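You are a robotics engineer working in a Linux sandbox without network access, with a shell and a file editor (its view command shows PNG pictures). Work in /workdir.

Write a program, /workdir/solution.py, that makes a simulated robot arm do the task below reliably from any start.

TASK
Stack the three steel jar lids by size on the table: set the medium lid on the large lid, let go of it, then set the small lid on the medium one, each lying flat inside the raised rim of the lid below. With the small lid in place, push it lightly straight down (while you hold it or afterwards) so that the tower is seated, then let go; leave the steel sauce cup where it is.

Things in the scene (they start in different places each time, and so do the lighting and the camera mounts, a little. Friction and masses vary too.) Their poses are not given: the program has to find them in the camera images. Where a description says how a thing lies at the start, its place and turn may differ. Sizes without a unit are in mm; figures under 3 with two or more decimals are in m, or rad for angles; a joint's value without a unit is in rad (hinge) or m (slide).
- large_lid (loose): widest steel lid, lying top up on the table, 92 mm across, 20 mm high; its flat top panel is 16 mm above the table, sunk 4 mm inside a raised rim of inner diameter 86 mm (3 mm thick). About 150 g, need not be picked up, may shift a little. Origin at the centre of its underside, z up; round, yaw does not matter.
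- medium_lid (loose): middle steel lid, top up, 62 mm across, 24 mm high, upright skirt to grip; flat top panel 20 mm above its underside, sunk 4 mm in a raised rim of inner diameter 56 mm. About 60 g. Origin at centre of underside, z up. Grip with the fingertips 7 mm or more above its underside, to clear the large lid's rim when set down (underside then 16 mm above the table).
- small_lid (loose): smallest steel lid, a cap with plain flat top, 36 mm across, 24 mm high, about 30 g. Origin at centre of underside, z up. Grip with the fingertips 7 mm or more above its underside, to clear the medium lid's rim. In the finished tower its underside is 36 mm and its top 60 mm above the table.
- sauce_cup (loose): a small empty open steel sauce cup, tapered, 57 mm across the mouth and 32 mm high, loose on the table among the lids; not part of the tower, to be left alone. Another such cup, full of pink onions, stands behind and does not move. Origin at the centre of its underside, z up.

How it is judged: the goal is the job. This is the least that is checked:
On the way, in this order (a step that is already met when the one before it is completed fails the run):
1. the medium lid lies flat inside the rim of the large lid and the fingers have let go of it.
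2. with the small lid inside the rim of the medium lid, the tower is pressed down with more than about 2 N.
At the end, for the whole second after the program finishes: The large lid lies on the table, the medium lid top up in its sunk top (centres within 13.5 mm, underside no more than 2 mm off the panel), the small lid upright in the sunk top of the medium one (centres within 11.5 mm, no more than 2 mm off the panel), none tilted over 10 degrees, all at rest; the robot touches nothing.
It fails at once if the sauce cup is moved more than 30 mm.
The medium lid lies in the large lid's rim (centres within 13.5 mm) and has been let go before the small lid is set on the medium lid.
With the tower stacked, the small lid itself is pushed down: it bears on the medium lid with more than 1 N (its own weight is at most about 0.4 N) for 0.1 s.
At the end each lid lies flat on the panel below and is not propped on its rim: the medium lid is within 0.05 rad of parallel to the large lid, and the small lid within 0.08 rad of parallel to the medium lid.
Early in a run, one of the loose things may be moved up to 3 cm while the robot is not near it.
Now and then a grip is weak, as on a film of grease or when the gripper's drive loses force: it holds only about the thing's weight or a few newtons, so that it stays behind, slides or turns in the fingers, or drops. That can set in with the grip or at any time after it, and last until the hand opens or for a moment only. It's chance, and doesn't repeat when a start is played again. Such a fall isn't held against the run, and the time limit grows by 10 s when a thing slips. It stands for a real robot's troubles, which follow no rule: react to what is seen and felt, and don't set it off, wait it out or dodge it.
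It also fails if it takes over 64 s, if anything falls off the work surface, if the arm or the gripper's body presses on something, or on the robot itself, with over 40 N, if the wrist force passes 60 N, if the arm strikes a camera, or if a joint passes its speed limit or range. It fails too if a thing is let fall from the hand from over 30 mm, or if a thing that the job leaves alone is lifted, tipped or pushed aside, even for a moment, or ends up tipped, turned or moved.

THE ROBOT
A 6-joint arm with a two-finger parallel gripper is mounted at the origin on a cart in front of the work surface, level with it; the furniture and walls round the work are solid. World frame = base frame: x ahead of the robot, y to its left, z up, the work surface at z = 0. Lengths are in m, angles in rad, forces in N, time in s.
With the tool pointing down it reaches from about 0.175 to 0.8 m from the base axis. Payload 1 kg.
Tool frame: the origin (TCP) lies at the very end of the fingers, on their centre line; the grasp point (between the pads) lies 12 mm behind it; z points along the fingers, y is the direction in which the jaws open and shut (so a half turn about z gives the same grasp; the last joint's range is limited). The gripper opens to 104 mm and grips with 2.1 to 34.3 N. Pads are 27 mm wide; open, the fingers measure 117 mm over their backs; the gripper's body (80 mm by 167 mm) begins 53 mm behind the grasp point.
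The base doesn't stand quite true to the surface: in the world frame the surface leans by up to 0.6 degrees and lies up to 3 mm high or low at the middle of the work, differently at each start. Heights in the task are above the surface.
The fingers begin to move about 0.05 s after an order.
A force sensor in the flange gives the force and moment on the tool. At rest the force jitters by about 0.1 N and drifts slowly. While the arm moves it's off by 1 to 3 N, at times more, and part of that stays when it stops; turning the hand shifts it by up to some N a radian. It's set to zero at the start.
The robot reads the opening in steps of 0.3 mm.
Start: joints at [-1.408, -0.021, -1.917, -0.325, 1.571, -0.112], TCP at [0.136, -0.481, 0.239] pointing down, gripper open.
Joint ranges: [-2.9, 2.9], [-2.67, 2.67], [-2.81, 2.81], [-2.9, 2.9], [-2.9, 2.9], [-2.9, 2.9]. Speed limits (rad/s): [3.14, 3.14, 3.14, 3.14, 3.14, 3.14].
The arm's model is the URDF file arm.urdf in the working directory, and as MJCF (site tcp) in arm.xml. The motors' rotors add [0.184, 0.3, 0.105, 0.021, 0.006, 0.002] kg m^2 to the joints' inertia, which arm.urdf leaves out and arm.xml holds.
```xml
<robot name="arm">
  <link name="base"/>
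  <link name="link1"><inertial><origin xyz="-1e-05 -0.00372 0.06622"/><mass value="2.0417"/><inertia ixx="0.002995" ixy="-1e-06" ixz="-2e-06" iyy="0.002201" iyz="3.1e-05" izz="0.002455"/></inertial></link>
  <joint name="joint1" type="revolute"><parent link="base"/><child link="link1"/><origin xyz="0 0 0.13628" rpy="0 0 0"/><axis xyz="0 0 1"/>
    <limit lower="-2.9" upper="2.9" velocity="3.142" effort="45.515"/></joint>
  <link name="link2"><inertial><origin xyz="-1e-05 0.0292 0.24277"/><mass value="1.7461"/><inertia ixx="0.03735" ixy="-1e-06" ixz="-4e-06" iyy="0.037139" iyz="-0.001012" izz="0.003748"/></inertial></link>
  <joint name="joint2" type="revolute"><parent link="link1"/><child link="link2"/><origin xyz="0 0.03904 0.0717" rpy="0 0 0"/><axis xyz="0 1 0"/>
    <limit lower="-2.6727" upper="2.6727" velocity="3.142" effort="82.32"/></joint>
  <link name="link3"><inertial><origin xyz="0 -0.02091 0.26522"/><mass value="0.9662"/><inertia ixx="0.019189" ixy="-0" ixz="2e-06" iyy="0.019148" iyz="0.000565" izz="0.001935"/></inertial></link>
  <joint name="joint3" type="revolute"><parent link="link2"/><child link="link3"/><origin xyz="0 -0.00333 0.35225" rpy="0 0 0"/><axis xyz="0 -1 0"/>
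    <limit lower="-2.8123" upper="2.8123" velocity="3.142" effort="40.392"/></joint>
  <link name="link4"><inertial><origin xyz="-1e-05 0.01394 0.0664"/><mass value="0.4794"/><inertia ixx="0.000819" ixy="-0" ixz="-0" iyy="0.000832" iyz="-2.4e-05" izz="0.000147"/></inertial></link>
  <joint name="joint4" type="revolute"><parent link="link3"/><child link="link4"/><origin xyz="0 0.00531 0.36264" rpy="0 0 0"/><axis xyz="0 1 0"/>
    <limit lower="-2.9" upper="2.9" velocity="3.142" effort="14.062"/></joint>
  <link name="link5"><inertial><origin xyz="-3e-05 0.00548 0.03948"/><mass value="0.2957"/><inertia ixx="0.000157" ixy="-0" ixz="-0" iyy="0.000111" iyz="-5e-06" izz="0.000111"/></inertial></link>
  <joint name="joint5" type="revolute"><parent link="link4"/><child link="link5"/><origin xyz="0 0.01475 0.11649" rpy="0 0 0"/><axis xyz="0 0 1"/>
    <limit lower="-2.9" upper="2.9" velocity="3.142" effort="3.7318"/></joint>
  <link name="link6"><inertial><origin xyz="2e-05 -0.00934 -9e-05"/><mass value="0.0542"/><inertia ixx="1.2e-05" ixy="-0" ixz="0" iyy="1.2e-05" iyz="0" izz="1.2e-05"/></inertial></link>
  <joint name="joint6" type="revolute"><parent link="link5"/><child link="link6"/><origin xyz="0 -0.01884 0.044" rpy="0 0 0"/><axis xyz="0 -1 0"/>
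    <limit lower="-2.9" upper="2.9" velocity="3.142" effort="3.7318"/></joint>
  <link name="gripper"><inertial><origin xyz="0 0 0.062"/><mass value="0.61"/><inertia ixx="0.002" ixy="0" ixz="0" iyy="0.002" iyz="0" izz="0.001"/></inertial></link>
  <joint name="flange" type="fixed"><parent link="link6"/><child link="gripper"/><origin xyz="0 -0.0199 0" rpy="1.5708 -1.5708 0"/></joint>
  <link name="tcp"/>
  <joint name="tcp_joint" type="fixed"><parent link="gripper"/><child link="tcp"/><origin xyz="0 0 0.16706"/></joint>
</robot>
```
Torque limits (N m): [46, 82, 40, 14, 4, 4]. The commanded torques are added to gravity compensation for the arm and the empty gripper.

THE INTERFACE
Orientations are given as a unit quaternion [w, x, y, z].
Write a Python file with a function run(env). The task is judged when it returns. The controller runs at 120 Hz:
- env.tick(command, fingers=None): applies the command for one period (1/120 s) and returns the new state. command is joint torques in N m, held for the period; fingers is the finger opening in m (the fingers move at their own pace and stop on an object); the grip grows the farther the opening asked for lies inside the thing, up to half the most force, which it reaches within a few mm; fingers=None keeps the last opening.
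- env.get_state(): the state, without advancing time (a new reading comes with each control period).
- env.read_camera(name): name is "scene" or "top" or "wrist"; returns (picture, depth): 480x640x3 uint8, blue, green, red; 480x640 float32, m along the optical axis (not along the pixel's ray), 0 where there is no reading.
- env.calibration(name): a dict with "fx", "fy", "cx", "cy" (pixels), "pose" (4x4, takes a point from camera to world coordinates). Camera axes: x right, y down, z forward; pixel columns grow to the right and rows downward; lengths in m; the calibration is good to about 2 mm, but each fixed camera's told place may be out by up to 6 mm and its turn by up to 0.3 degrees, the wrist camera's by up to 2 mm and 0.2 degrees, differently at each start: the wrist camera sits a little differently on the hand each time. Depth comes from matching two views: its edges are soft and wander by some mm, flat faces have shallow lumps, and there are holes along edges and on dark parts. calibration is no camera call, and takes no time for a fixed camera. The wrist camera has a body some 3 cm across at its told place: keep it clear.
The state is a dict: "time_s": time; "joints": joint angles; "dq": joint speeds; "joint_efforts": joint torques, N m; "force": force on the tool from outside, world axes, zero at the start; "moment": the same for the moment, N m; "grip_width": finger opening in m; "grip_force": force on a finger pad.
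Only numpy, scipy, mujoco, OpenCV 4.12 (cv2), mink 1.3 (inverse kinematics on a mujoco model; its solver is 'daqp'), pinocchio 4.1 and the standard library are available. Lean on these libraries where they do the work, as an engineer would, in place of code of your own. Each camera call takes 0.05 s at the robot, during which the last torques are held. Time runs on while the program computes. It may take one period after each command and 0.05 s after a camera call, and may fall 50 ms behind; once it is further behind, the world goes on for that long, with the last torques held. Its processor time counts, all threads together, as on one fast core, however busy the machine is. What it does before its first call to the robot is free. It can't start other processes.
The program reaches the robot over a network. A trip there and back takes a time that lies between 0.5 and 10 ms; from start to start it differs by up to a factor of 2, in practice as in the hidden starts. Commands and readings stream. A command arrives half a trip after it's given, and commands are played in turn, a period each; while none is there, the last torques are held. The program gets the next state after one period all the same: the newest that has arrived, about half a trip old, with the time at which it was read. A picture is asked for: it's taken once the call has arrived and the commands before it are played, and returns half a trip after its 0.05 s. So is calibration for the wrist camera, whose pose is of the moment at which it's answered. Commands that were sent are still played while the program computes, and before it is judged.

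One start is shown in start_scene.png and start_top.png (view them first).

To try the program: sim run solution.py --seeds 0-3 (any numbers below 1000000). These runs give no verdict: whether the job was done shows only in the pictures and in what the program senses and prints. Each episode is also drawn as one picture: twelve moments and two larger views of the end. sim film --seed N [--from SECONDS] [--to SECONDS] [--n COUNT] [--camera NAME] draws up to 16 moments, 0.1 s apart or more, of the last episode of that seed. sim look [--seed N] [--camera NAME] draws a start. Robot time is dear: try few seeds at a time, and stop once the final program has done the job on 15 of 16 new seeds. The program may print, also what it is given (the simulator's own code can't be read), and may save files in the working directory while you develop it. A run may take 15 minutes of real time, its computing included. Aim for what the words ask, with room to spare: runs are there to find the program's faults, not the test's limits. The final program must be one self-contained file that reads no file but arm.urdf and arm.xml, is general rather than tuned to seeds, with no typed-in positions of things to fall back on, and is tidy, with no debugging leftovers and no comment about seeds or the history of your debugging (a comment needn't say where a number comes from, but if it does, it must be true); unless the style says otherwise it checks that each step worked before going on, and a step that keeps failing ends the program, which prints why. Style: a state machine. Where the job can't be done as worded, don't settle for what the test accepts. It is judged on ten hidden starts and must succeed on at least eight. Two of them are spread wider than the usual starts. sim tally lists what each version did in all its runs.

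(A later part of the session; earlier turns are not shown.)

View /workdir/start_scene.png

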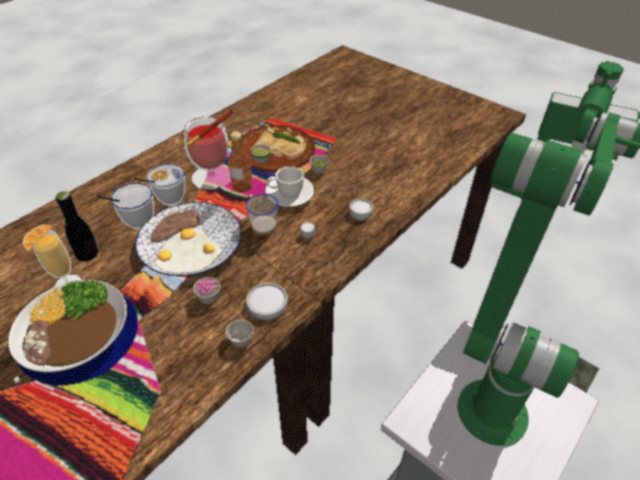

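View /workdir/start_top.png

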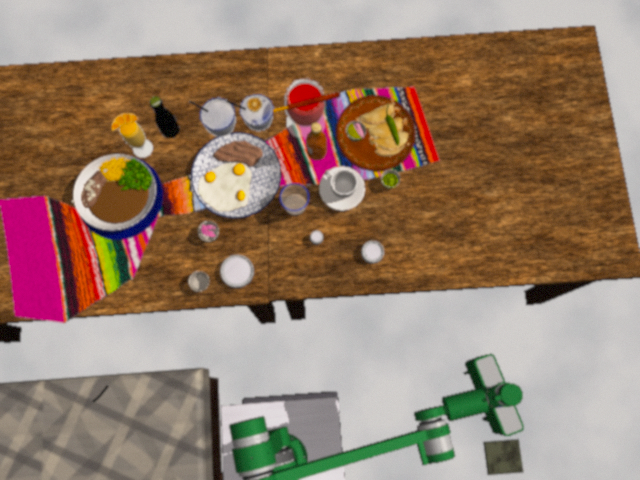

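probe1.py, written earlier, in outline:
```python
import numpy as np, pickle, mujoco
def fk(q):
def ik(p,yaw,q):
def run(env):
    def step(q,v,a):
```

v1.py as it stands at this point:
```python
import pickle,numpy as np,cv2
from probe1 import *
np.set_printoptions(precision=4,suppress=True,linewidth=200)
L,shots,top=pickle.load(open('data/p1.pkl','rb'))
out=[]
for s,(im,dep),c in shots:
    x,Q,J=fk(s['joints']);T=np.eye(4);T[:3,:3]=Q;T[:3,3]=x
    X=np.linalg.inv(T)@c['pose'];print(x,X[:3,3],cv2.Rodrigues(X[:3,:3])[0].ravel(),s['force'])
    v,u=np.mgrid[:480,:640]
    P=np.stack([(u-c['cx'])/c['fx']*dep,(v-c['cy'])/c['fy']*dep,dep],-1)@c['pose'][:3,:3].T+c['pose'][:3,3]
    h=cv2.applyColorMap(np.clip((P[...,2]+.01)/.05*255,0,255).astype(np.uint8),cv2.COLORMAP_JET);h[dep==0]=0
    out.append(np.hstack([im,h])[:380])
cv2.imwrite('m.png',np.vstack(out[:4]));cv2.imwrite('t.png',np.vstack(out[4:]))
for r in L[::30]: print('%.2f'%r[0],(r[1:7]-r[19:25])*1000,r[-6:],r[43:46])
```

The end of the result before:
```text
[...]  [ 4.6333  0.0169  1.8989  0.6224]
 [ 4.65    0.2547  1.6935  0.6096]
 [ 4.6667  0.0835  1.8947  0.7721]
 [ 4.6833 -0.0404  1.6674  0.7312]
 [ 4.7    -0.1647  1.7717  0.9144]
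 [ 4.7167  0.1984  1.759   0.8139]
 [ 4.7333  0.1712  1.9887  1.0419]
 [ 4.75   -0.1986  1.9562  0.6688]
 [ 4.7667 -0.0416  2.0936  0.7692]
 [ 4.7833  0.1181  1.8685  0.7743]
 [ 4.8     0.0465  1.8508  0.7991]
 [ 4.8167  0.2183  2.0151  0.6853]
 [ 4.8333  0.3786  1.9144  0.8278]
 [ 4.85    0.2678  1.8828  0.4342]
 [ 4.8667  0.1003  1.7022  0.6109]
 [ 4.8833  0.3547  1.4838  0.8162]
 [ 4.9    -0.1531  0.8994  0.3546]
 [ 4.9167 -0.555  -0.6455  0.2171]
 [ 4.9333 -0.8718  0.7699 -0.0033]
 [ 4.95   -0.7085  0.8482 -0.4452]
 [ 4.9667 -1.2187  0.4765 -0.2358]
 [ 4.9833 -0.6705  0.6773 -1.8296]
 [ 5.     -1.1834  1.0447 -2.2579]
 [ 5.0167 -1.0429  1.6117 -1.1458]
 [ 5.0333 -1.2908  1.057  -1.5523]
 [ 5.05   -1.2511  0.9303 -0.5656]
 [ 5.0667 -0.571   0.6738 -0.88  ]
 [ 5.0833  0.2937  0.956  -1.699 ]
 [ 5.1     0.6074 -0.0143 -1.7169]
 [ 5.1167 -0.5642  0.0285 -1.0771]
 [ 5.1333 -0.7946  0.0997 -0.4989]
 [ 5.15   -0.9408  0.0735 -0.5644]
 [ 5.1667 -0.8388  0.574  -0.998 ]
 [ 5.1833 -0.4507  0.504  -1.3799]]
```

```bash
cd /workdir; cat > plot.py <<'E'
import numpy as np,cv2
def plot(panels,t,fn,W=1600,H=170):
    img=np.full((H*len(panels),W,3),255,np.uint8);cols=[(255,0,0),(0,140,0),(0,0,255),(0,0,0),(200,0,200),(0,160,200)]
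    for k,(name,ys) in enumerate(panels):
        ys=np.array(ys);lo,hi=np.nanmin(ys),np.nanmax(ys)+1e-9
        X=((t-t[0])/(t[-1]-t[0])*(W-1)).astype(int);Y=lambda y:(k*H+H-5-(y-lo)/(hi-lo)*(H-22)).astype(int)
        for s in np.arange(np.ceil(t[0]),t[-1]):
            x=int((s-t[0])/(t[-1]-t[0])*W);cv2.line(img,(x,k*H),(x,k*H+H),(225,225,225));cv2.putText(img,'%d'%s,(x,k*H+H-2),0,.35,(90,90,90))
        if lo<0<hi:y=int(Y(np.array(0.)));cv2.line(img,(0,y),(W,y),(180,180,180))
        for y,c in zip(ys,cols):cv2.polylines(img,[np.c_[X,Y(y)].astype(np.int32)],0,c)
        cv2.putText(img,'%s [%.4g, %.4g]'%(name,lo,hi),(5,k*H+14),0,.5,(0,0,0))
    cv2.imwrite(fn,img)
E
cat > v3.py <<'E'
import pickle,numpy as np
from plot import plot
L,shots,top=pickle.load(open('data/p1.pkl','rb'))
t=L[:,0];q=L[:,19:25];dq=L[:,25:31]
integ=np.cumsum(np.r_[np.zeros((1,6)),(dq[1:]+dq[:-1])/2*np.diff(t)[:,None]],0)
plot([('q-int%d'%j,[q[:,j]-q[0,j]-integ[:,j]]) for j in range(6)]+[('q5',[q[:,4],L[:,5]]),('dq5',[dq[:,4],np.gradient(q[:,4],t)]),('dq1',[dq[:,0]]),('F',L[:,43:46].T)],t,'m.png',H=150)
E
python v3.py
```

View /workdir/m.png

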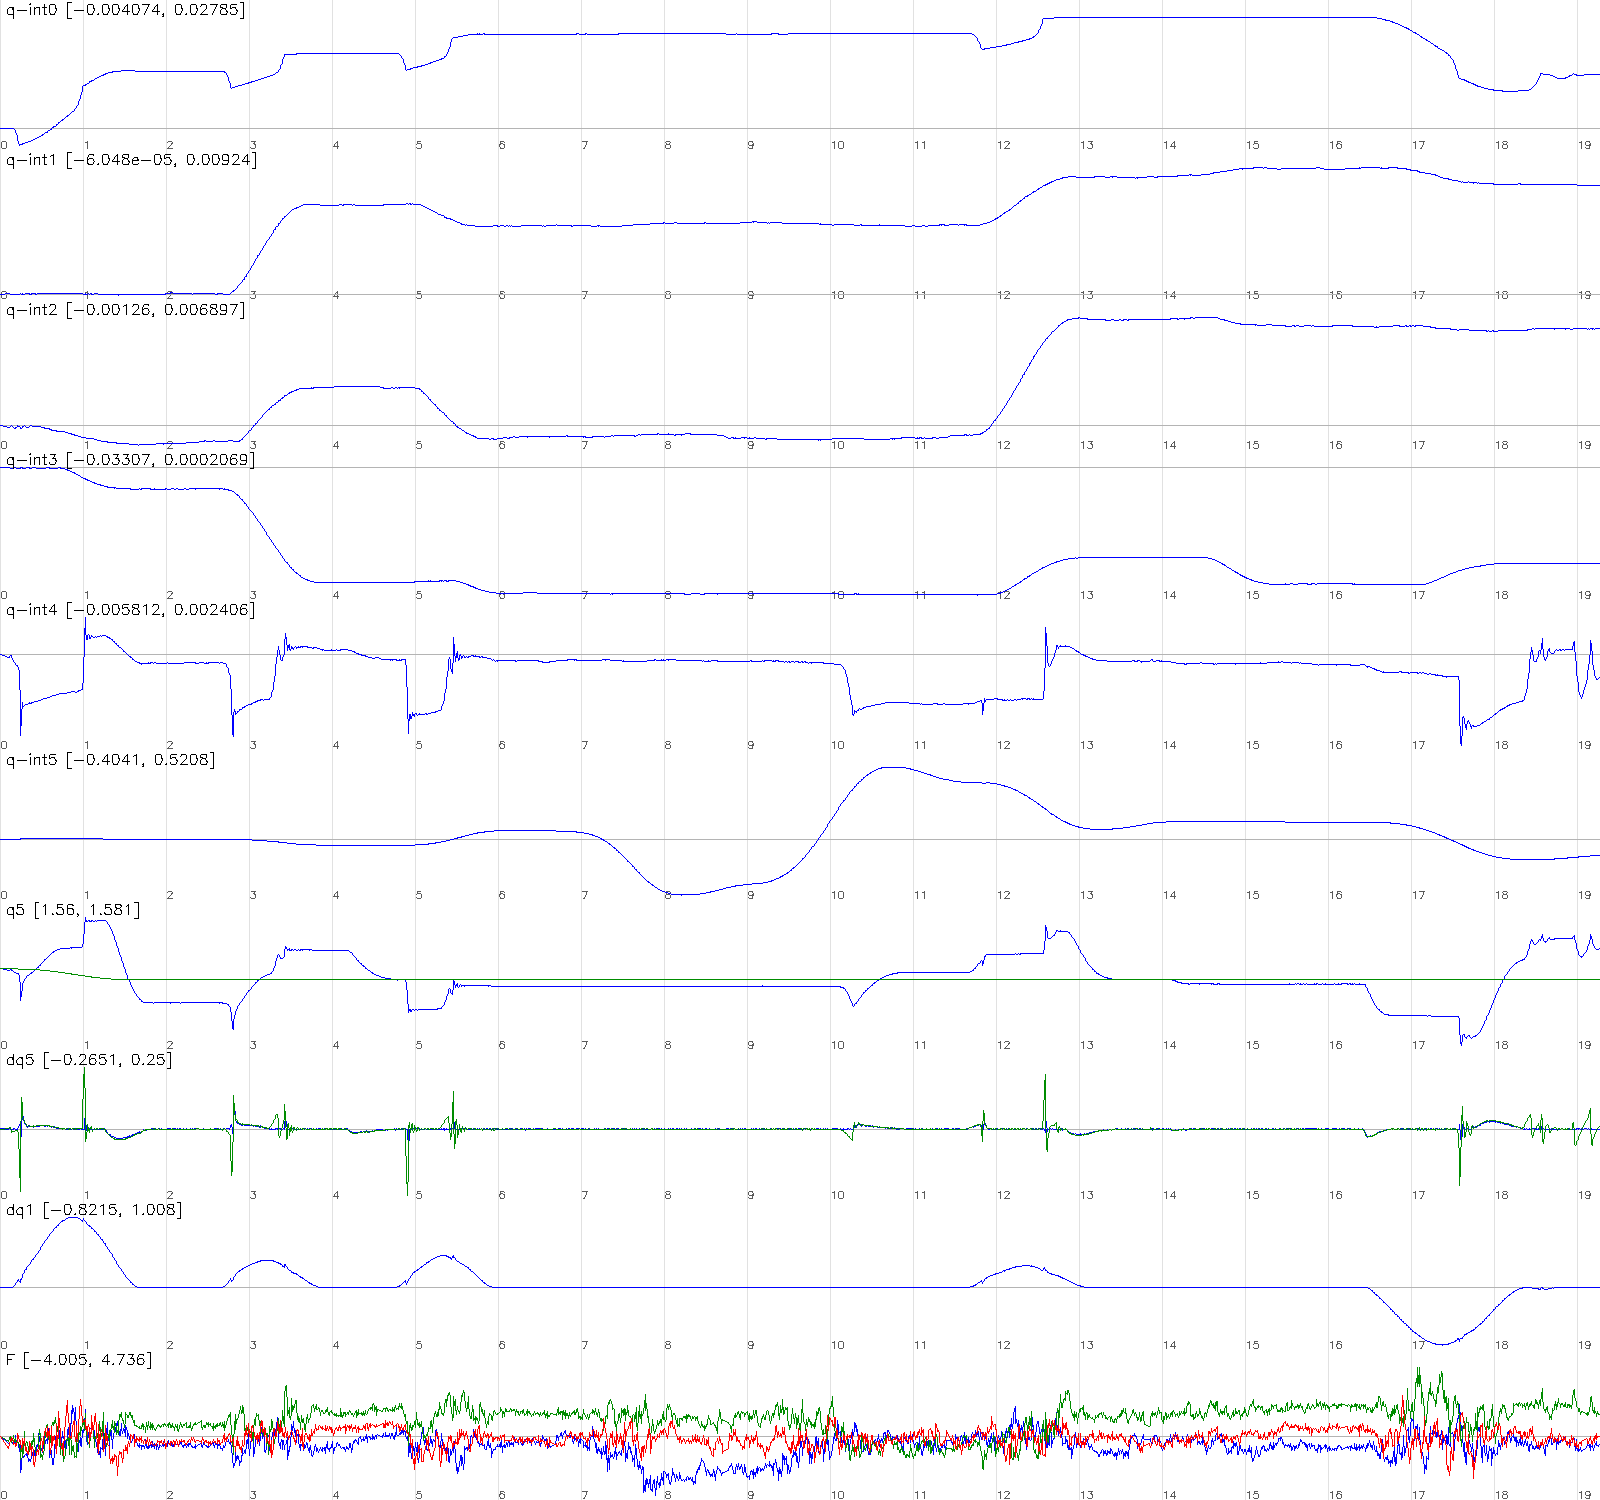

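```bash
cd /workdir; cat > v4.py <<'E'
import pickle,numpy as np,cv2
from probe1 import *
np.set_printoptions(precision=1,suppress=True,linewidth=200)
L,shots,top=pickle.load(open('data/p1.pkl','rb'))
for k,(s,(im,dep),c) in enumerate(shots):
    x,Q,J=fk(s['joints'])
    v,u=np.mgrid[:480,:640]
    P=np.stack([(u-c['cx'])/c['fx']*dep,(v-c['cy'])/c['fy']*dep,dep],-1)@c['pose'][:3,:3].T+c['pose'][:3,3]
    good=(dep>0)&(cv2.dilate(dep,np.ones((3,3)))-cv2.erode(dep,np.ones((3,3)))<.006)
    T=((P-x)@Q)[good]*1000
    if k==2:
        for z in range(-80,10,5):
            for sg in(-1,1):
                a=T[(T[:,2]>z)&(T[:,2]<=z+5)&(T[:,1]*sg>0)]
                if len(a)>3:print(z,sg,len(a),np.percentile(a[:,0],[1,99]),np.percentile(a[:,1]*sg,[1,99]))
    p=P[good&(abs(P[...,2])<.01)];A=np.c_[p[:,0]-.55,p[:,1],np.ones(len(p))];w=np.ones(len(p),bool)
    for th in(.004,.002,.0015):
        co=np.linalg.lstsq(A[w],p[w,2],rcond=None)[0];w=abs(A@co-p[:,2])<th
    print('plane',co*1000,np.std((A@co-p[:,2])[w])*1000)
    h=P[...,2]-(co[0]*(P[...,0]-.55)+co[1]*P[...,1]+co[2])
    n,lab,st,ce=cv2.connectedComponentsWithStats(((cv2.medianBlur(h.astype('f4'),5)>.012)&(h<.03)&(dep>0)).astype('u1'))
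    for i in range(1,n):
        if st[i,4]>1500:
            q=P[lab==i];(cx,cy),r=cv2.minEnclosingCircle(q[:,:2].astype('f4')*1000)
            if r<50: 
                inn=np.hypot(q[:,0]*1000-cx,q[:,1]*1000-cy)<r-9
                print('   %.1f %.1f r %.1f h'%(cx,cy,r),np.percentile(h[lab==i][inn],[10,50,90])*1000,np.linalg.lstsq(np.c_[q[inn,:2],np.ones(inn.sum())],h[lab==i][inn],rcond=None)[0][:2]*1000,cv2.cvtColor(im,cv2.COLOR_BGR2HSV)[lab==i][inn].mean(0))
    if k==1: print('glass',np.percentile(h[:130,200:380],[90,99]),np.percentile(h[:60,480:],[90,99])*1000,np.percentile(h[:130,200:380],99)*1000)
    if k==5: print('onion',np.percentile(h[140:240,380:480],[90,99.5])*1000)
E
python v4.py
```

```text
plane [ 0.6  5.5 -0.9] 0.6821169841804482
   599.6 -99.8 r 34.4 h [19.3 20.4 21.4] [ 2.4 -0.2] [102.9   2.4 239.9]
   549.6 111.1 r 47.3 h [15.5 16.4 17.4] [-0.5  0.3] [100.9   1.9 249.6]
plane [ 1.1  5.3 -0.4] 0.6267308001047636
Traceback (most recent call last):
  File "/workdir/v4.py", line 27, in <module>
    print('   %.1f %.1f r %.1f h'%(cx,cy,r),np.percentile(h[lab==i][inn],[10,50,90])*1000,np.linalg.lstsq(np.c_[q[inn,:2],np.ones(inn.sum())],h[lab==i][inn],rcond=None)[0][:2]*1000,cv2.cvtColor(im,cv2.COLOR_BGR2HSV)[lab==i][inn].mean(0))
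                                            ~~~~~~~~~~~~~^^^^^^^^^^^^^^^^^^^^^^^^^^^
IndexError: index -1 is out of bounds for axis 0 with size 0
```

```bash
cd /workdir; sed -i 's/if r<50: /if 15<r<50 and (np.hypot(q[:,0]*1000-cx,q[:,1]*1000-cy)<r-9).sum()>20:/' v4.py; python v4.py
```

```text
plane [ 0.6  5.5 -0.9] 0.6821169841804482
   599.6 -99.8 r 34.4 h [19.3 20.4 21.4] [ 2.4 -0.2] [102.9   2.4 239.9]
   549.6 111.1 r 47.3 h [15.5 16.4 17.4] [-0.5  0.3] [100.9   1.9 249.6]
plane [ 1.1  5.3 -0.4] 0.6267308001047636
   732.0 -234.6 r 21.2 h [12.1 13.1 14.6] [-107.1   11.4] [ 68.4   0.8 245.8]
   595.3 -103.5 r 33.4 h [19.5 20.4 21.3] [4.1 5.5] [103.6   6.5 181.4]
   561.1 -322.4 r 37.2 h [13.  19.5 27.5] [-341.   120.1] [ 19.4  21.  127.4]
glass [0.1 0.1] [67.7 70.1] 80.57738891326338
-80 -1 807 [15.6 18.4] [55.  76.1]
-80 1 783 [15.7 18.2] [54.  73.3]
-75 -1 965 [13.  18.2] [54.6 78.3]
-75 1 938 [12.5 18. ] [53.8 76.3]
-70 -1 164 [ 8.4 14.3] [54.4 58.5]
-70 1 205 [ 8.6 13. ] [53.5 58. ]
-65 -1 369 [ 5.7 12.6] [54.4 60.1]
-65 1 379 [ 5.5 12.4] [53.6 59.9]
-60 -1 453 [ 2.5 12.5] [54.4 60.6]
-60 1 450 [ 1.9 12.4] [53.7 59.6]
-55 -1 427 [-0.9 12.4] [54.5 59.9]
-55 1 461 [-1.  12.5] [53.9 59. ]
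-50 -1 468 [-4.2 12.4] [54.5 59.3]
-50 1 519 [-4.4 12.4] [53.8 58.8]
-45 -1 616 [-7.4 12.4] [51.8 58.9]
-45 1 862 [-8.2 12.1] [50.9 58.1]
-40 -1 365 [-10.9  12.5] [51.5 58.5]
-40 1 442 [-11.4  12.2] [50.8 58.1]
-35 -1 367 [-11.8  12.2] [51.5 58.1]
-35 1 414 [-11.8  12. ] [50.9 57.3]
-30 -1 348 [-11.4  12.2] [51.6 58.3]
-30 1 323 [-11.7  12.1] [50.7 57.4]
-25 -1 296 [-11.   12.2] [51.5 57.7]
-25 1 276 [-12.1  12. ] [50.8 57.2]
-20 -1 214 [-11.   12.2] [51.5 57.6]
-20 1 198 [-11.8  12. ] [50.9 56.5]
-15 -1 208 [-11.5  12. ] [51.6 57.1]
-15 1 193 [-11.6  12.1] [50.8 55.9]
-10 -1 205 [-11.7  12. ] [51.5 56.9]
-10 1 216 [-10.9  12.2] [50.7 55.5]
-5 -1 23 [-6.4 12. ] [51.6 56.2]
-5 1 39 [-8.1 12. ] [50.9 56. ]
plane [ 1.2  5.4 -0.1] 0.6316349549099088
   599.1 -108.8 r 38.4 h [19.5 20.5 22.6] [  9.1 -24.4] [104.3   4.2 222. ]
   600.9 251.4 r 22.9 h [23.5 24.3 25.2] [ -4.8 -18.3] [ 94.6   1.1 252.5]
   549.6 112.5 r 48.1 h [15.5 16.4 17.2] [ 0.8 -1.8] [102.4   3.7 235.9]
plane [ 3.8  6.8 -0.2] 0.6383263952391662
   552.7 107.9 r 47.8 h [15.5 16.4 17.3] [-1.4 -0.3] [102.8   5.3 227.1]
plane [ 0.   7.1 -0.2] 0.6358380680003639
   552.1 115.1 r 48.8 h [15.6 16.4 17.2] [-0.6 -2.5] [103.9   2.7 243.6]
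plane [ 2.7  9.4 -0.4] 0.7109225356571445
   599.0 246.7 r 19.3 h [23.2 24.  24.9] [ -4.1 -17.9] [102.8   6.6 200.3]
onion [ 47.6 255. ]
plane [ 3.4  8.5 -0.3] 0.6836083837888703
   698.6 374.8 r 44.3 h [26.2 28.1 29.6] [-125.5 -100.6] [ 14.7  22.7 165.1]
   598.7 246.5 r 19.8 h [23.4 24.2 25. ] [ 0.  -7.3] [103.2   8.1 147. ]
plane [ 1.1  5.3 -0.7] 0.6326685562244013
   593.0 -97.7 r 37.9 h [19.4 20.4 21.5] [-14.5   2.4] [ 64.1   1.2 248.4]
```

```bash
cd /workdir; cat > solution.py <<'E'
"""Stack three steel jar lids by size and press the tower home.

A state machine (Stacker) drives a torque-controlled arm (Arm). The top camera
gives rough places and a map of the obstacles; the wrist camera measures each
lid before it is gripped, in the hand, and after it is set down (View).
Lengths are in m; a "height" is above the table, a "z" is in the world frame.
"""
from collections import Counter, deque
from dataclasses import dataclass
from enum import Enum, auto

import cv2
import mink
import mujoco
import numpy as np

DT = 1 / 120


@dataclass(frozen=True)
class Lid:
    name: str
    radius: float
    top: float    # highest point above the underside
    panel: float  # flat face above the underside
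    seat: float   # height of the underside in the finished tower
    play: float   # how far off centre it fits inside the rim below


LARGE = Lid("large lid", 0.046, 0.020, 0.016, 0.000, 0.000)
MEDIUM = Lid("medium lid", 0.031, 0.024, 0.020, 0.016, 0.012)
SMALL = Lid("small lid", 0.018, 0.024, 0.024, 0.036, 0.010)
BELOW = {MEDIUM: LARGE, SMALL: MEDIUM}

# The hand, in the tool frame.
FINGER_HALF_WIDTH = 0.0135
FINGER_THICKNESS = 0.008
BODY_HALF_SIZE = np.array([0.040, 0.084])
BODY_ABOVE_TIPS = 0.065
FULL_OPENING = 0.104

# Handling.
GRIP_HEIGHT = 0.011   # fingertips above the underside of the lid
FINGER_GAP = 0.010    # between an open finger and the lid
SQUEEZE = 0.010       # opening asked for, inside the lid's diameter
CLEARANCE = 0.020     # over obstacles; more than a lid can slide down the pads
LOOK_HEIGHT = 0.110
SEARCH_HEIGHT = 0.240
BUMP_FORCE = 6.0
TOUCH_FORCE = 2.0
PRESS_FORCE = 5.0
MAX_FAILURES = 4


# ---------------------------------------------------------------- the arm

class LidLost(Exception):
    """The fingers have closed on nothing while they should hold a lid."""


class Arm:
    """Moves the downward-pointing tool along Cartesian paths by joint torques."""

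    COULOMB = np.array([0.62, 2.10, 1.05, 0.25, 0.06, 0.05])
    VISCOUS = np.array([1.10, 1.10, 0.75, 0.80, 0.35, 0.35])
    WRIST_STIFFNESS = np.array([0.0, 0.0, 0.0, 20.0, 8.0, 4.5])
    TORQUE_LIMIT = np.array([46.0, 82.0, 40.0, 14.0, 4.0, 4.0])
    KP, KD, INTEGRAL_RATE = 400.0, 30.0, 4.0
    JOINT_SPEED, YAW_SPEED, ACCELERATION = 2.4, 1.6, 1.5

    def __init__(self, env):
        self.env = env
        self.model = mujoco.MjModel.from_xml_path("arm.xml")
        self.model.opt.gravity[:] = 0  # the robot compensates it by itself
        self.data = mujoco.MjData(self.model)
        self.plan = mink.Configuration(self.model)
        self.task = mink.FrameTask("tcp", "site", position_cost=1.0, orientation_cost=1.0)
        speeds = {self.model.joint(i).name: self.JOINT_SPEED for i in range(6)}
        self.limits = [mink.ConfigurationLimit(self.model), mink.VelocityLimit(self.model, speeds)]
        self.velocity = np.zeros(6)
        self.integral = np.zeros(6)
        self.forces = deque(maxlen=18)
        self.opening = FULL_OPENING
        self.holding = False

        self.state = env.get_state()
        self.position, rotation = self.tool_pose()
        self.yaw = np.arctan2(rotation[1, 0], rotation[0, 0])
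        self.plan.update(self.state["joints"])
        for _ in range(3):
            self._advance_plan()

    @property
    def width(self):
        return self.state["grip_width"]

    def tool_pose(self):
        """Measured position and rotation of the TCP."""
        self.data.qpos[:] = self.state["joints"]
        mujoco.mj_kinematics(self.model, self.data)
        site = self.data.site("tcp")
        return site.xpos.copy(), site.xmat.reshape(3, 3).copy()

    def upward_force(self, samples=6):
        return np.mean(list(self.forces)[-samples:])

    def _advance_plan(self):
        rotation = mink.SO3.from_rpy_radians(np.pi, 0.0, self.yaw)
        self.task.set_target(mink.SE3.from_rotation_and_translation(rotation, self.position))
        velocity = mink.solve_ik(self.plan, [self.task], DT, "daqp", 1e-8, limits=self.limits)
        self.plan.integrate_inplace(velocity, DT)
        return velocity

    def _send(self, torque):
        self.state = self.env.tick(np.clip(torque, -self.TORQUE_LIMIT, self.TORQUE_LIMIT), self.opening)
        self.forces.append(self.state["force"][2])

    def _step(self):
        """One period of computed-torque control towards self.position and self.yaw."""
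        error = self.plan.q - self.state["joints"]
        velocity = self._advance_plan()
        acceleration = np.clip((velocity - self.velocity) / DT, -15.0, 15.0)
        self.velocity = velocity

        self.data.qpos[:] = self.state["joints"]
        self.data.qvel[:] = velocity
        mujoco.mj_forward(self.model, self.data)
        inertia = np.zeros((6, 6))
        mujoco.mj_fullM(self.model, self.data, inertia)

        spring = self.KP * inertia @ error + self.WRIST_STIFFNESS * error
        bound = 0.6 * self.COULOMB
        self.integral = np.clip(self.integral + self.INTEGRAL_RATE * DT * spring, -bound, bound)
        friction = 0.85 * self.COULOMB * np.tanh((velocity + 4.0 * error) / 0.015) + self.VISCOUS * velocity
        self._send(inertia @ (acceleration + self.KD * (velocity - self.state["dq"]))
                   + self.data.qfrc_bias + spring + self.integral + friction)

    def wait(self, seconds):
        for _ in range(round(seconds / DT)):
            self._step()

    def rest(self):
        """Settle, then leave the arm to its joint friction, ready for a pause in the commands."""
        self.wait(0.2)
        self.integral[:] = 0
        for _ in range(3):
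            self._send(np.zeros(6))

    def has_lid(self):
        return self.holding and self.width > self.opening + 0.002

    def move(self, goal, yaw=None, speed=0.45, bulge=np.zeros(3), force_limit=None):
        """Minimum-jerk move, bowed by `bulge` at its middle. False if it met force_limit.

        If a held lid is lost on the way, the move brakes and raises LidLost.
        """
        start, start_yaw = self.position, self.yaw
        shift = np.asarray(goal) - start
        turn = 0.0 if yaw is None else yaw - start_yaw
        swing = np.arctan2(goal[1], goal[0]) - np.arctan2(start[1], start[0])
        length = np.linalg.norm(shift) + 2 * np.linalg.norm(bulge)
        duration = max(1.875 * length / speed, np.sqrt(5.8 * length / self.ACCELERATION),
                       1.875 * abs(turn - swing) / self.YAW_SPEED, 0.3)
        if force_limit is not None:
            force_limit += self.upward_force(18)

        phase, pace = 0.0, 1.0
        while phase < 1 and pace > 0:
            if pace < 1 or (self.holding and not self.has_lid()):
                pace -= DT / 0.3
            phase = min(phase + max(pace, 0) * DT / duration, 1.0)
            s = phase ** 3 * (10 - 15 * phase + 6 * phase ** 2)
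            self.position = start + s * shift + 4 * s * (1 - s) * bulge
            self.yaw = start_yaw + s * turn
            self._step()
            if force_limit is not None and self.upward_force() > force_limit:
                return False
        if self.holding and not self.has_lid():
            raise LidLost
        return True

    def move_to_z(self, z, **options):
        return self.move([*self.position[:2], z], **options)

    def press(self, force, lowest_z, hold):
        """Creep down until `force` has been borne for `hold` seconds. False if it never is."""
        self.wait(0.25)
        zero = self.upward_force(18)
        speed = borne = 0.0
        for _ in range(round(4.0 / DT)):
            load = self.upward_force() - zero
            borne = borne + DT if load > 0.8 * force else 0.0
            if borne >= hold:
                return True
            if self.position[2] < lowest_z:
                break
            wanted = np.clip(0.012 * (1 - load / force), -0.012, 0.012)
            speed += 0.25 * (wanted - speed)
            self.position = self.position - [0, 0, speed * DT]
            self._step()
        return False

    def set_fingers(self, opening):
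        """Ask for an opening and wait until the fingers have come to a stop."""
        self.opening = opening
        widths = deque(maxlen=14)
        for _ in range(round(2.0 / DT)):
            self._step()
            widths.append(self.width)
            if len(widths) == widths.maxlen and np.ptp(widths) < 0.0005:
                break


# ---------------------------------------------------------------- perception

CELL = 0.002
GRID_ORIGIN = np.array([0.15, -0.70])
GRID_SHAPE = (400, 700)
REACH = 0.78


def cell_of(xy):
    return np.floor((np.asarray(xy) - GRID_ORIGIN) / CELL).astype(int)


def place_of(cell):
    return GRID_ORIGIN + (np.asarray(cell) + 0.5) * CELL


def window(centre, half_size):
    """Slices of the grid round a place, and the places of their cells."""
    low = np.clip(cell_of(np.subtract(centre, half_size)), 0, np.subtract(GRID_SHAPE, 1))
    high = np.clip(cell_of(np.add(centre, half_size)), low + 1, GRID_SHAPE)
    area = np.s_[low[0]:high[0], low[1]:high[1]]
    return area, place_of(np.moveaxis(np.mgrid[area], 0, -1))


def annulus(inner, outer):
    n = int(outer / CELL) + 1
    distance = CELL * np.hypot(*np.mgrid[-n:n + 1, -n:n + 1])
    return ((distance >= inner) & (distance <= outer)).astype(np.float32)


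def share(mask, kernel):
    """For each cell, the share of the kernel round it that the mask covers."""
    return cv2.filter2D(mask.astype(np.float32), -1, kernel / kernel.sum(), borderType=cv2.BORDER_CONSTANT)


def fit_plane(xy, z):
    """Robust fit of z = a x + b y + c; returns (a, b, c) and the residuals."""
    design = np.column_stack([xy, np.ones(len(z))])
    residual = z - np.median(z)
    for _ in range(6):
        inliers = np.abs(residual) <= 3 * np.median(np.abs(residual)) + 1e-4
        plane = np.linalg.lstsq(design[inliers], z[inliers], rcond=None)[0]
        residual = z - design @ plane
    return plane, residual


@dataclass
class Sighting:
    xy: np.ndarray    # centre of the outline
    underside: float  # height of the centre of the underside
    tilt: float


class View:
    """One depth picture as a map of heights above the table (NaN where unseen)."""

    def __init__(self, picture, depth, calibration, fine):
        valid = (depth > 0).astype(np.float32)
        if not fine:
            # A distant camera is noisy, and its pixels are larger than the cells.
            depth = cv2.blur(depth, (3, 3)) / np.maximum(cv2.blur(valid, (3, 3)), 1e-3)
            picture, depth, valid = (cv2.resize(a, None, fx=2, fy=2) for a in (picture, depth, valid))
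        scale = 1 if fine else 2
        rows, columns = (((np.arange(n) + 0.5) / scale - 0.5).astype(np.float32) for n in depth.shape)
        x = (columns - np.float32(calibration["cx"])) / np.float32(calibration["fx"]) * depth
        y = (rows[:, None] - np.float32(calibration["cy"])) / np.float32(calibration["fy"]) * depth
        self.points = cv2.transform(cv2.merge([x, y, depth]), np.asarray(calibration["pose"])[:3])
        self.steel = cv2.cvtColor(picture, cv2.COLOR_BGR2HSV)[..., 1] < 75
        self.cells = cell_of(self.points[..., :2])
        i, j = self.cells[..., 0], self.cells[..., 1]
        self.valid = (valid > 0.99) & (i >= 0) & (i < GRID_SHAPE[0]) & (j >= 0) & (j < GRID_SHAPE[1])

        sample = self.points[::6, ::6][self.valid[::6, ::6]]
        sample = sample[np.abs(sample[:, 2]) < (0.012 if fine else 0.025)]
        self.table = fit_plane(sample[:, :2], sample[:, 2])[0] if len(sample) > 50 else np.zeros(3)
        self.point_heights = (self.points[..., 2] - self.table_z(self.points[..., :2])).astype(np.float32)
        self._rasterise()

    def table_z(self, xy):
        return xy @ self.table[:2] + self.table[2]

    def _rasterise(self):
        index = (self.cells[..., 0] * GRID_SHAPE[1] + self.cells[..., 1])[self.valid]
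        self.heights = np.full(GRID_SHAPE, -np.inf, np.float32)
        np.maximum.at(self.heights.reshape(-1), index, self.point_heights[self.valid])
        self.heights[np.isinf(self.heights)] = np.nan
        self.grey = np.zeros(GRID_SHAPE, bool)
        self.grey.reshape(-1)[index[self.steel[self.valid]]] = True

    def _hide(self, mask):
        """Drop pixels, and the soft depth edges round them."""
        self.valid &= cv2.dilate(mask.astype(np.uint8), np.ones((7, 7))) == 0
        self._rasterise()

    def hide_hand(self, position, rotation, width):
        to_tool = np.column_stack([rotation.T, -rotation.T @ position])
        x, y, z = cv2.split(cv2.transform(self.points, to_tool))
        x, y = np.abs(x), np.abs(y)
        fingers = (x < 0.022) & (np.abs(y - width / 2 - 0.004) < 0.008) & (z < 0.004)
        body = (x < 0.06) & (y < 0.11) & (z < 0.01 - BODY_ABOVE_TIPS)
        self._hide(fingers | body)

    def hide_lid(self, lid, sighting):
        self._hide((self._distance(sighting.xy) < lid.radius + 0.008)
                   & (self.point_heights > sighting.underside - 0.003))

    def _distance(self, xy):
        return np.hypot(self.points[..., 0] - xy[0], self.points[..., 1] - xy[1])

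    def find_outline(self, lid, near, half_size, levels, least_score=0.75):
        """Centre of the steel disc of the lid's size that best stands out above one of the levels."""
        area, places = window(near, half_size + lid.radius + 0.01)
        heights, grey = self.heights[area], self.grey[area]
        disc = annulus(0, lid.radius - 0.001)
        ring = annulus(lid.radius + 0.002, lid.radius + 0.008)
        seen = ~np.isnan(heights)
        disc_seen = np.maximum(share(seen, disc), 0.35)
        ring_seen = np.maximum(share(seen, ring), 0.30)
        score = np.max([share((heights > level) & grey, disc) / disc_seen
                        - share(heights > level, ring) / ring_seen for level in levels], axis=0)
        score[(np.linalg.norm(places, axis=-1) > REACH) | (np.abs(places - near).max(axis=-1) > half_size)] = 0
        if score.max() < least_score:
            return None
        peak = places[np.unravel_index(score.argmax(), score.shape)]
        plateau = (score > score.max() - 0.02) & (np.linalg.norm(places - peak, axis=-1) < 0.008)
        return places[plateau].mean(axis=0)

    def find_lid(self, lid, near, half_size, levels=np.arange(0.009, 0.062, 0.003)):
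        """The outline together with the flat face inside it, or None."""
        xy = self.find_outline(lid, near, half_size, levels)
        if xy is None:
            return None
        face = self.valid & (self._distance(xy) < lid.radius - 0.008)
        if face.sum() < 60:
            return None
        plane, residual = fit_plane(self.points[face][:, :2] - xy, self.point_heights[face])
        if np.percentile(np.abs(residual), 85) > 0.002:
            return None
        tilt = np.arctan(np.hypot(*plane[:2]))
        return Sighting(xy, plane[2] - lid.panel * np.cos(tilt), tilt)

    def find_support(self, lid, near, half_size):
        """Centre of a lid at its own level in the tower, though partly covered."""
        return self.find_outline(lid, near, half_size, lid.seat + lid.panel - np.array([0.004, 0.007]))


# ---------------------------------------------------------------- planning

class Obstacles:
    """The last seen height of every cell, and what it leaves room for."""

    def __init__(self):
        self.heights = np.zeros(GRID_SHAPE, np.float32)
        self.table = np.zeros(GRID_SHAPE, bool)

    def update(self, view):
        seen = ~np.isnan(view.heights)
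        self.heights[seen] = view.heights[seen]
        self.table[seen] = view.heights[seen] > -0.02

    @staticmethod
    def _corridor(start, goal, bulge, radius):
        s = np.linspace(0, 1, 20)[:, None]
        path = start + s * (goal - start) + 4 * s * (1 - s) * bulge
        mask = np.zeros(GRID_SHAPE, np.uint8)
        cv2.polylines(mask, [cell_of(path)[:, ::-1].astype(np.int32)], False, 1, round(2 * radius / CELL))
        return mask > 0

    def highest(self, start, goal, radius, bulge=0.0):
        return self.heights[self._corridor(start, goal, bulge, radius)].max(initial=0.0)

    def detour(self, start, goal, radius):
        """The sideways bulge that keeps a carried lid most over bare table."""
        shift = goal - start
        hazard = (self.heights > 0.012) + 2.0 * ~self.table

        def cost(amount):
            bulge = amount * np.array([-shift[1], shift[0]])
            covered = hazard[self._corridor(start, goal, bulge, radius)].sum() * CELL ** 2
            return covered + 0.005 * np.linalg.norm(bulge)

        return min(np.linspace(-0.35, 0.35, 11), key=cost) * np.array([-shift[1], shift[0]])

    def best_yaw(self, lid, xy, tip_height, preferred):
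        """The yaw with the most room for the open hand round a lid, and that room."""
        area, places = window(xy, 0.125)
        heights, offsets = self.heights[area], places - xy
        others = np.linalg.norm(offsets, axis=-1) > lid.radius + 0.006
        at_fingers = offsets[others & (heights > tip_height - 0.002)]
        at_body = offsets[heights > tip_height + BODY_ABOVE_TIPS - 0.02]
        finger_centre = [0.0, lid.radius + (FINGER_GAP + FINGER_THICKNESS) / 2]
        finger_half_size = [FINGER_HALF_WIDTH, (FINGER_GAP + FINGER_THICKNESS) / 2]

        def room(yaw):
            axes = np.array([[np.cos(yaw), -np.sin(yaw)], [np.sin(yaw), np.cos(yaw)]])
            gaps = np.vstack([np.abs(np.abs(at_fingers @ axes) - finger_centre) - finger_half_size,
                              np.abs(at_body @ axes) - BODY_HALF_SIZE])
            return gaps.max(axis=1).min(initial=0.02)

        outward = np.arctan2(xy[1], xy[0])
        yaws = np.append(outward + np.radians(np.arange(-90, 91, 10)), np.clip(preferred, outward - 1.9, outward + 1.9))
        yaw = max(yaws, key=lambda a: room(a) - 0.003 * abs(a - preferred))
        return yaw, room(yaw)


# ---------------------------------------------------------------- the job

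class State(Enum):
    SURVEY = auto()
    LOCATE = auto()
    GRASP = auto()
    CARRY = auto()
    ALIGN = auto()
    SET_DOWN = auto()
    PUT_BACK = auto()
    CHECK = auto()
    PRESS = auto()
    INSPECT = auto()
    DONE = auto()


class StepFailed(Exception):
    def __init__(self, reason, resume_at):
        super().__init__(reason)
        self.resume_at = resume_at


class Stacker:
    """Each state is a method that checks its own result and returns the next state."""

    def __init__(self, env):
        self.env = env
        self.obstacles = Obstacles()
        self.arm = Arm(env)
        self.home = self.arm.position.copy(), self.arm.yaw
        self.lid = MEDIUM      # the lid being worked on
        self.places = {}       # where each lid was last seen lying
        self.view = None       # the latest wrist view
        self.sighting = None   # of self.lid
        self.seat_z = None     # TCP z at which the held lid meets its panel

    def run(self):
        state, failures = State.SURVEY, Counter()
        while state is not State.DONE:
            try:
                state = getattr(self, state.name.lower())()
                continue
            except LidLost:
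                failure = self.note_loss()
            except StepFailed as error:
                failure = error
            failures[state, self.lid] += 1
            self.report(f"{state.name} failed: {failure}")
            if failures[state, self.lid] >= MAX_FAILURES:
                self.report(f"giving up, {state.name} failed {MAX_FAILURES} times: {failure}")
                break
            state = failure.resume_at
        self.arm.rest()

    def report(self, text):
        print(f"{self.arm.state['time_s']:5.1f} s  {text}")

    # -- helpers

    def look(self, in_hand=False):
        """Take a wrist view; with in_hand, return the sighting of the held lid."""
        self.arm.rest()
        calibration = self.env.calibration("wrist")
        self.view = View(*self.env.read_camera("wrist"), calibration, fine=True)
        position, rotation = self.arm.tool_pose()
        self.view.hide_hand(position, rotation, self.arm.width)
        if not in_hand:
            self.obstacles.update(self.view)
            return None
        tips = position[2] - self.view.table_z(position[:2])
        held = self.view.find_lid(self.lid, position[:2], 0.03, tips + np.arange(-0.009, 0.012, 0.003))
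        self.view.hide_lid(self.lid, held or Sighting(position[:2], tips - self.lid.top, 0.0))
        return held

    def z_at(self, height):
        return self.view.table_z(self.arm.position[:2]) + height

    def travel(self, xy, height, yaw=None):
        """Go with the empty hand to above a place, clear of everything on the way."""
        arm = self.arm
        safe = self.obstacles.highest(arm.position[:2], xy, 0.075) + 1.5 * CLEARANCE
        if arm.position[2] < safe - 0.005:
            arm.move_to_z(safe)
        arm.move([*xy, max(height, safe)], yaw)

    def carry_to(self, xy, floor, yaw):
        """Take the held lid to above a place, higher than `floor` and all on the way."""
        arm, here = self.arm, self.arm.position[:2]
        bulge = self.obstacles.detour(here, xy, self.lid.radius + 0.01)
        height = max(floor, self.obstacles.highest(here, xy, self.lid.radius + 0.02, bulge))
        z = self.z_at(height + CLEARANCE + GRIP_HEIGHT)
        arm.move_to_z(z, speed=0.15)
        arm.move([*xy, z], yaw, speed=0.3, bulge=np.append(bulge, 0.0))

    def lower_and_release(self, z):
        """Lower the held lid until it bears on what lies below, expected at TCP z, and let go."""
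        arm = self.arm
        if arm.move_to_z(z + 0.004, speed=0.07, force_limit=BUMP_FORCE):
            arm.press(TOUCH_FORCE, z - 0.004, hold=0.05)
        arm.holding = False
        arm.set_fingers(2 * (self.lid.radius + FINGER_GAP))
        arm.move_to_z(self.z_at(LOOK_HEIGHT), speed=0.25)

    def note_loss(self):
        self.arm.holding = False
        self.places[self.lid] = self.arm.position[:2]
        self.arm.set_fingers(2 * (self.lid.radius + FINGER_GAP))
        return StepFailed(f"the {self.lid.name} slipped out of the fingers", State.LOCATE)

    def seating_fault(self):
        """Look at the tower; None if self.lid lies flat inside the rim below, else what is wrong."""
        lid, below = self.lid, BELOW[self.lid]
        self.look()
        self.sighting = self.view.find_lid(lid, self.places[below], 0.06)
        support = self.view.find_support(below, self.places[below], 0.03)
        if self.sighting is None or support is None:
            return f"the {lid.name} is not seen on the {below.name}"
        self.places.update({lid: self.sighting.xy, below: support})
        offset = np.linalg.norm(self.sighting.xy - support)
        gap = self.sighting.underside - lid.seat
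        text = (f"the {lid.name} lies {offset * 1e3:.1f} mm off centre, "
                f"{gap * 1e3:.1f} mm off the panel, tilted {self.sighting.tilt:.3f} rad")
        if offset > lid.play - 0.002 or abs(gap) > 0.002 or self.sighting.tilt > 0.06:
            return text
        self.report(text)
        return None

    # -- states

    def survey(self):
        """Find the lids roughly, with the arm out of the top camera's way."""
        if np.linalg.norm(self.arm.position - self.home[0]) > 0.01:
            self.travel(self.arm.position[:2], self.home[0][2])
            self.arm.move(*self.home)
            self.arm.rest()
        view = View(*self.env.read_camera("top"), self.env.calibration("top"), fine=False)
        self.obstacles.update(view)
        middle = place_of(np.array(GRID_SHAPE) / 2)
        for lid in (LARGE, MEDIUM, SMALL):
            levels = lid.panel * np.array([0.45, 0.65])
            if lid is MEDIUM:
                levels = np.append(levels, lid.seat + 0.6 * lid.panel)
            xy = view.find_outline(lid, middle, REACH, levels, least_score=0.6)
            if xy is not None:
                self.places[lid] = xy
            elif lid not in self.places:
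                raise StepFailed(f"the top camera shows no {lid.name}", State.SURVEY)
        return State.LOCATE

    def locate(self):
        """Find the lid with the wrist camera, from higher up if need be."""
        lid, xy = self.lid, self.places[self.lid]
        self.arm.opening = FULL_OPENING
        yaw, _ = self.obstacles.best_yaw(lid, xy, lid.top, np.arctan2(xy[1], xy[0]))
        for height, half_size in ((LOOK_HEIGHT, 0.12), (SEARCH_HEIGHT, 0.35)):
            self.travel(xy, height, yaw)
            self.look()
            self.sighting = self.view.find_lid(lid, xy, half_size)
            if self.sighting is not None:
                self.places[lid] = self.sighting.xy
                return State.GRASP if np.linalg.norm(self.sighting.xy - xy) < 0.06 else State.LOCATE
        raise StepFailed(f"no {lid.name} lying top up is in sight", State.SURVEY)

    def grasp(self):
        """Come down round the lid, with a last look from just above it, and grip it."""
        arm, lid, first = self.arm, self.lid, self.sighting
        tips = max(first.underside, 0.0) + GRIP_HEIGHT
        yaw, room = self.obstacles.best_yaw(lid, first.xy, tips, arm.yaw)
        if room < 0:
            raise StepFailed(f"no room for the fingers round the {lid.name}", State.LOCATE)
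        arm.opening = 2 * (lid.radius + FINGER_GAP)
        above = self.obstacles.highest(arm.position[:2], first.xy, lid.radius + 0.035) + CLEARANCE
        if abs(yaw - arm.yaw) > 0.3:
            arm.move([*first.xy, arm.position[2]], yaw)
        arm.move([*first.xy, self.z_at(above)], yaw, speed=0.2)

        self.look()
        seen = self.view.find_lid(lid, first.xy, 0.04)
        if seen is None or np.linalg.norm(seen.xy - first.xy) > 0.008:
            raise StepFailed(f"the {lid.name} is no longer where it was", State.LOCATE)
        self.places[lid] = seen.xy
        arm.move([*seen.xy, arm.position[2]])
        if not arm.move_to_z(self.z_at(tips), speed=0.08, force_limit=BUMP_FORCE):
            arm.move_to_z(self.z_at(above))
            raise StepFailed(f"a finger met something beside the {lid.name}", State.LOCATE)

        arm.wait(0.1)
        arm.set_fingers(2 * lid.radius - SQUEEZE)
        if abs(arm.width - 2 * lid.radius) > 0.004:
            width = arm.width
            arm.set_fingers(2 * (lid.radius + FINGER_GAP))
            raise StepFailed(f"the fingers stopped at {width * 1e3:.0f} mm on the {lid.name}", State.LOCATE)
        arm.holding = True
        arm.rest()
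        return State.CARRY

    def carry(self):
        lid, below = self.lid, BELOW[self.lid]
        xy = self.places[below]
        yaw, _ = self.obstacles.best_yaw(lid, xy, lid.seat + GRIP_HEIGHT, self.arm.yaw)
        self.carry_to(xy, below.seat + below.top, yaw)
        return State.ALIGN

    def align(self):
        """See the held lid and the one below in one picture, and centre them."""
        arm, lid, below = self.arm, self.lid, BELOW[self.lid]
        for _ in range(4):
            held = self.look(in_hand=True)
            if not arm.has_lid():
                raise LidLost
            support = self.view.find_support(below, self.places[below], 0.05)
            if held is None or support is None:
                # Step back, so that the camera sees past the held lid.
                back = self.places[below] - 0.035 * np.array([np.cos(arm.yaw), np.sin(arm.yaw)])
                self.carry_to(back, below.seat + below.top, arm.yaw)
                continue
            self.places[below] = support
            position, _ = arm.tool_pose()
            self.seat_z = position[2] - (held.underside - lid.seat)
            shift = support - held.xy
            arm.move([*(position[:2] + shift), arm.position[2]], speed=0.15)
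            return State.SET_DOWN
        missing = lid if held is None else below
        raise StepFailed(f"the {missing.name} cannot be made out", State.PUT_BACK)

    def set_down(self):
        self.lower_and_release(self.seat_z)
        self.places[self.lid] = self.places[BELOW[self.lid]]
        return State.CHECK

    def put_back(self):
        """Return the held lid to where it lay, to start afresh."""
        self.carry_to(self.places[self.lid], self.sighting.underside, self.arm.yaw)
        self.lower_and_release(self.z_at(self.sighting.underside + GRIP_HEIGHT))
        return State.SURVEY

    def check(self):
        fault = self.seating_fault()
        if fault:
            raise StepFailed(fault, State.LOCATE)
        if self.lid is SMALL:
            return State.PRESS
        self.lid = SMALL
        return State.LOCATE

    def press(self):
        """Push the small lid down with the tips of the closed fingers."""
        arm = self.arm
        top = self.z_at(self.sighting.underside + SMALL.top)
        arm.set_fingers(0.004)
        arm.move([*self.sighting.xy, top + CLEARANCE], speed=0.15)
        arm.wait(0.15)
        pressed = (arm.move_to_z(top + 0.004, speed=0.06, force_limit=BUMP_FORCE)
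                   and arm.press(PRESS_FORCE, top - 0.009, hold=0.4))
        on_lid = abs(arm.tool_pose()[0][2] - top) < 0.005
        arm.move_to_z(top + CLEARANCE, speed=0.1)
        arm.opening = FULL_OPENING
        arm.move_to_z(self.z_at(LOOK_HEIGHT + CLEARANCE), speed=0.2)
        arm.set_fingers(FULL_OPENING)
        if not (pressed and on_lid):
            raise StepFailed("the push was not felt on the small lid", State.CHECK)
        return State.INSPECT

    def inspect(self):
        fault = self.seating_fault()
        if fault:
            raise StepFailed(fault, State.CHECK)
        large = self.view.find_support(LARGE, self.places[MEDIUM], 0.03)
        if large is None or np.linalg.norm(large - self.places[MEDIUM]) > MEDIUM.play:
            raise StepFailed("the medium lid is not seen inside the large lid's rim", State.INSPECT)
        self.report("the tower is stacked and pressed")
        return State.DONE


def run(env):
    Stacker(env).run()
E
cat > off1.py <<'E'
import pickle,time,numpy as np,solution as S,mujoco
from probe1 import fk
L,shots,top=pickle.load(open('data/p1.pkl','rb'))
t=time.process_time();v=S.View(*top[0][0],top[0][1],fine=False);print(time.process_time()-t,v.table)
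mid=S.place_of(np.array(S.GRID_SHAPE)/2)
for lid in(S.LARGE,S.MEDIUM,S.SMALL):
    print(lid.name,[v.find_outline(lid,mid,S.REACH,lid.panel*np.array([.45,.65]),s) for s in(.6,.8,.9)],time.process_time()-t)
for s,(im,dep),c in shots:
    t=time.process_time();v=S.View(im,dep,c,True);x,Q,J=fk(s['joints']);v.hide_hand(x,Q,s['grip_width']);print(time.process_time()-t,np.nanmax(v.heights))
    for lid in(S.LARGE,S.MEDIUM,S.SMALL):print('  ',lid.name,v.find_lid(lid,x[:2],.25),time.process_time()-t)
E
python off1.py
cat > dev.py <<'E'
import sys,pickle,os,numpy as np
src=open('solution.py').read()
import types
S=types.ModuleType('S');sys.modules['S']=S;exec(compile(src,'solution.py','exec'),S.__dict__)
class Rec:
    def __init__(s,env):s.env=env;s.log=[];s.shots=[];s.st=None
    def get_state(s):return s.env.get_state()
    def calibration(s,n):
        c=s.env.calibration(n);s.shots.append(('cal',n,c));return c
    def read_camera(s,n):
        r=s.env.read_camera(n);s.shots.append(('img',n,r,s.st.arm.state,s.st.arm.holding,s.st.lid.name));return r
    def tick(s,c,f=None):
        r=s.env.tick(c,f);a=s.st.arm
        s.log.append(np.r_[r['time_s'],a.plan.q,r['joints'],r['dq'],c,r['force'],r['grip_width'],r['grip_force'],f,a.position,a.yaw]);return r
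def run(env):
    r=Rec(env);r.st=S.Stacker(r)
    if 'hook' in globals():hook(r.st,S)
    try:r.st.run()
    finally:
        n=len([f for f in os.listdir('data') if f.startswith('r')]);print('record',n)
        pickle.dump((np.array(r.log),r.shots),open('data/r%d.pkl'%n,'wb'))
E
```

```text
0.19094907699999997 [0.00651676 0.01178779 0.00033816]
large lid [array([0.552, 0.085]), array([0.552, 0.085]), array([0.552, 0.085])] 0.388067661
medium lid [array([ 0.60433333, -0.10033333]), array([ 0.60433333, -0.10033333]), array([ 0.60433333, -0.10033333])] 0.5714086409999999
small lid [array([0.61 , 0.249]), array([0.61 , 0.249]), array([0.61 , 0.249])] 0.72942343
0.013037355000000028 0.08102752
   large lid None 0.20840557999999998
   medium lid Sighting(xy=array([ 0.597, -0.101]), underside=np.float64(0.00041922893582955686), tilt=np.float64(0.004496873307929318)) 0.3677154789999999
   small lid None 0.5177948910000001
0.013841242000000253 0.08152492
   large lid Sighting(xy=array([0.551, 0.11 ]), underside=np.float64(0.0004611757223289062), tilt=np.float64(0.0007229065353319)) 0.21642490400000014
   medium lid Sighting(xy=array([ 0.596, -0.103]), underside=np.float64(0.00044111864349052204), tilt=np.float64(0.006343623778108186)) 0.3785442920000004
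   small lid None 0.5352956310000003
0.014267124999999936 0.08125173
   large lid Sighting(xy=array([0.551, 0.111]), underside=np.float64(0.0004263096475344494), tilt=np.float64(0.0008496752073270429)) 0.2167728969999998
   medium lid Sighting(xy=array([ 0.597, -0.104]), underside=np.float64(0.00040128953041248736), tilt=np.float64(0.004670494523139923)) 0.378781515
   small lid Sighting(xy=array([0.601, 0.246]), underside=np.float64(0.00044487584061560573), tilt=np.float64(0.013818735224806542)) 0.5329217549999998
0.012493226000000135 0.056376524
   large lid Sighting(xy=array([0.552, 0.109]), underside=np.float64(0.0004365086642534495), tilt=np.float64(0.001492032563273608)) 0.20677076100000003
   medium lid None 0.3642615300000003
   small lid None 0.511936044
0.01254818499999999 0.040658154
   large lid Sighting(xy=array([0.553, 0.113]), underside=np.float64(0.00042451425079545815), tilt=np.float64(0.0021060657489431083)) 0.21208943800000002
   medium lid None 0.3758492149999997
   small lid None 0.5293925660000003
0.013499594999999864 0.056406952
   large lid Sighting(xy=array([0.552, 0.111]), underside=np.float64(0.0005118357049278474), tilt=np.float64(0.002979124361327686)) 0.22933775200000017
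   medium lid None 0.3889074309999998
   small lid Sighting(xy=array([0.60033333, 0.24633333]), underside=np.float64(0.0002532889778093586), tilt=np.float64(0.012631403989045284)) 0.5453889209999998
0.012641734999999876 0.056158897
   large lid Sighting(xy=array([0.553, 0.109]), underside=np.float64(0.0005287152382667804), tilt=np.float64(0.00472510160487772)) 0.22450949299999934
   medium lid None 0.3882947699999999
   small lid Sighting(xy=array([0.60033333, 0.24633333]), underside=np.float64(0.0003111348725521462), tilt=np.float64(0.0051401962682355576)) 0.5502640969999995
0.014497566000000184 0.034714196
   large lid None 0.226450614
   medium lid Sighting(xy=array([ 0.5965, -0.103 ]), underside=np.float64(0.0004158885098583115), tilt=np.float64(0.0040493211864024384)) 0.40165305799999995
   small lid None 0.5647171850000001
```

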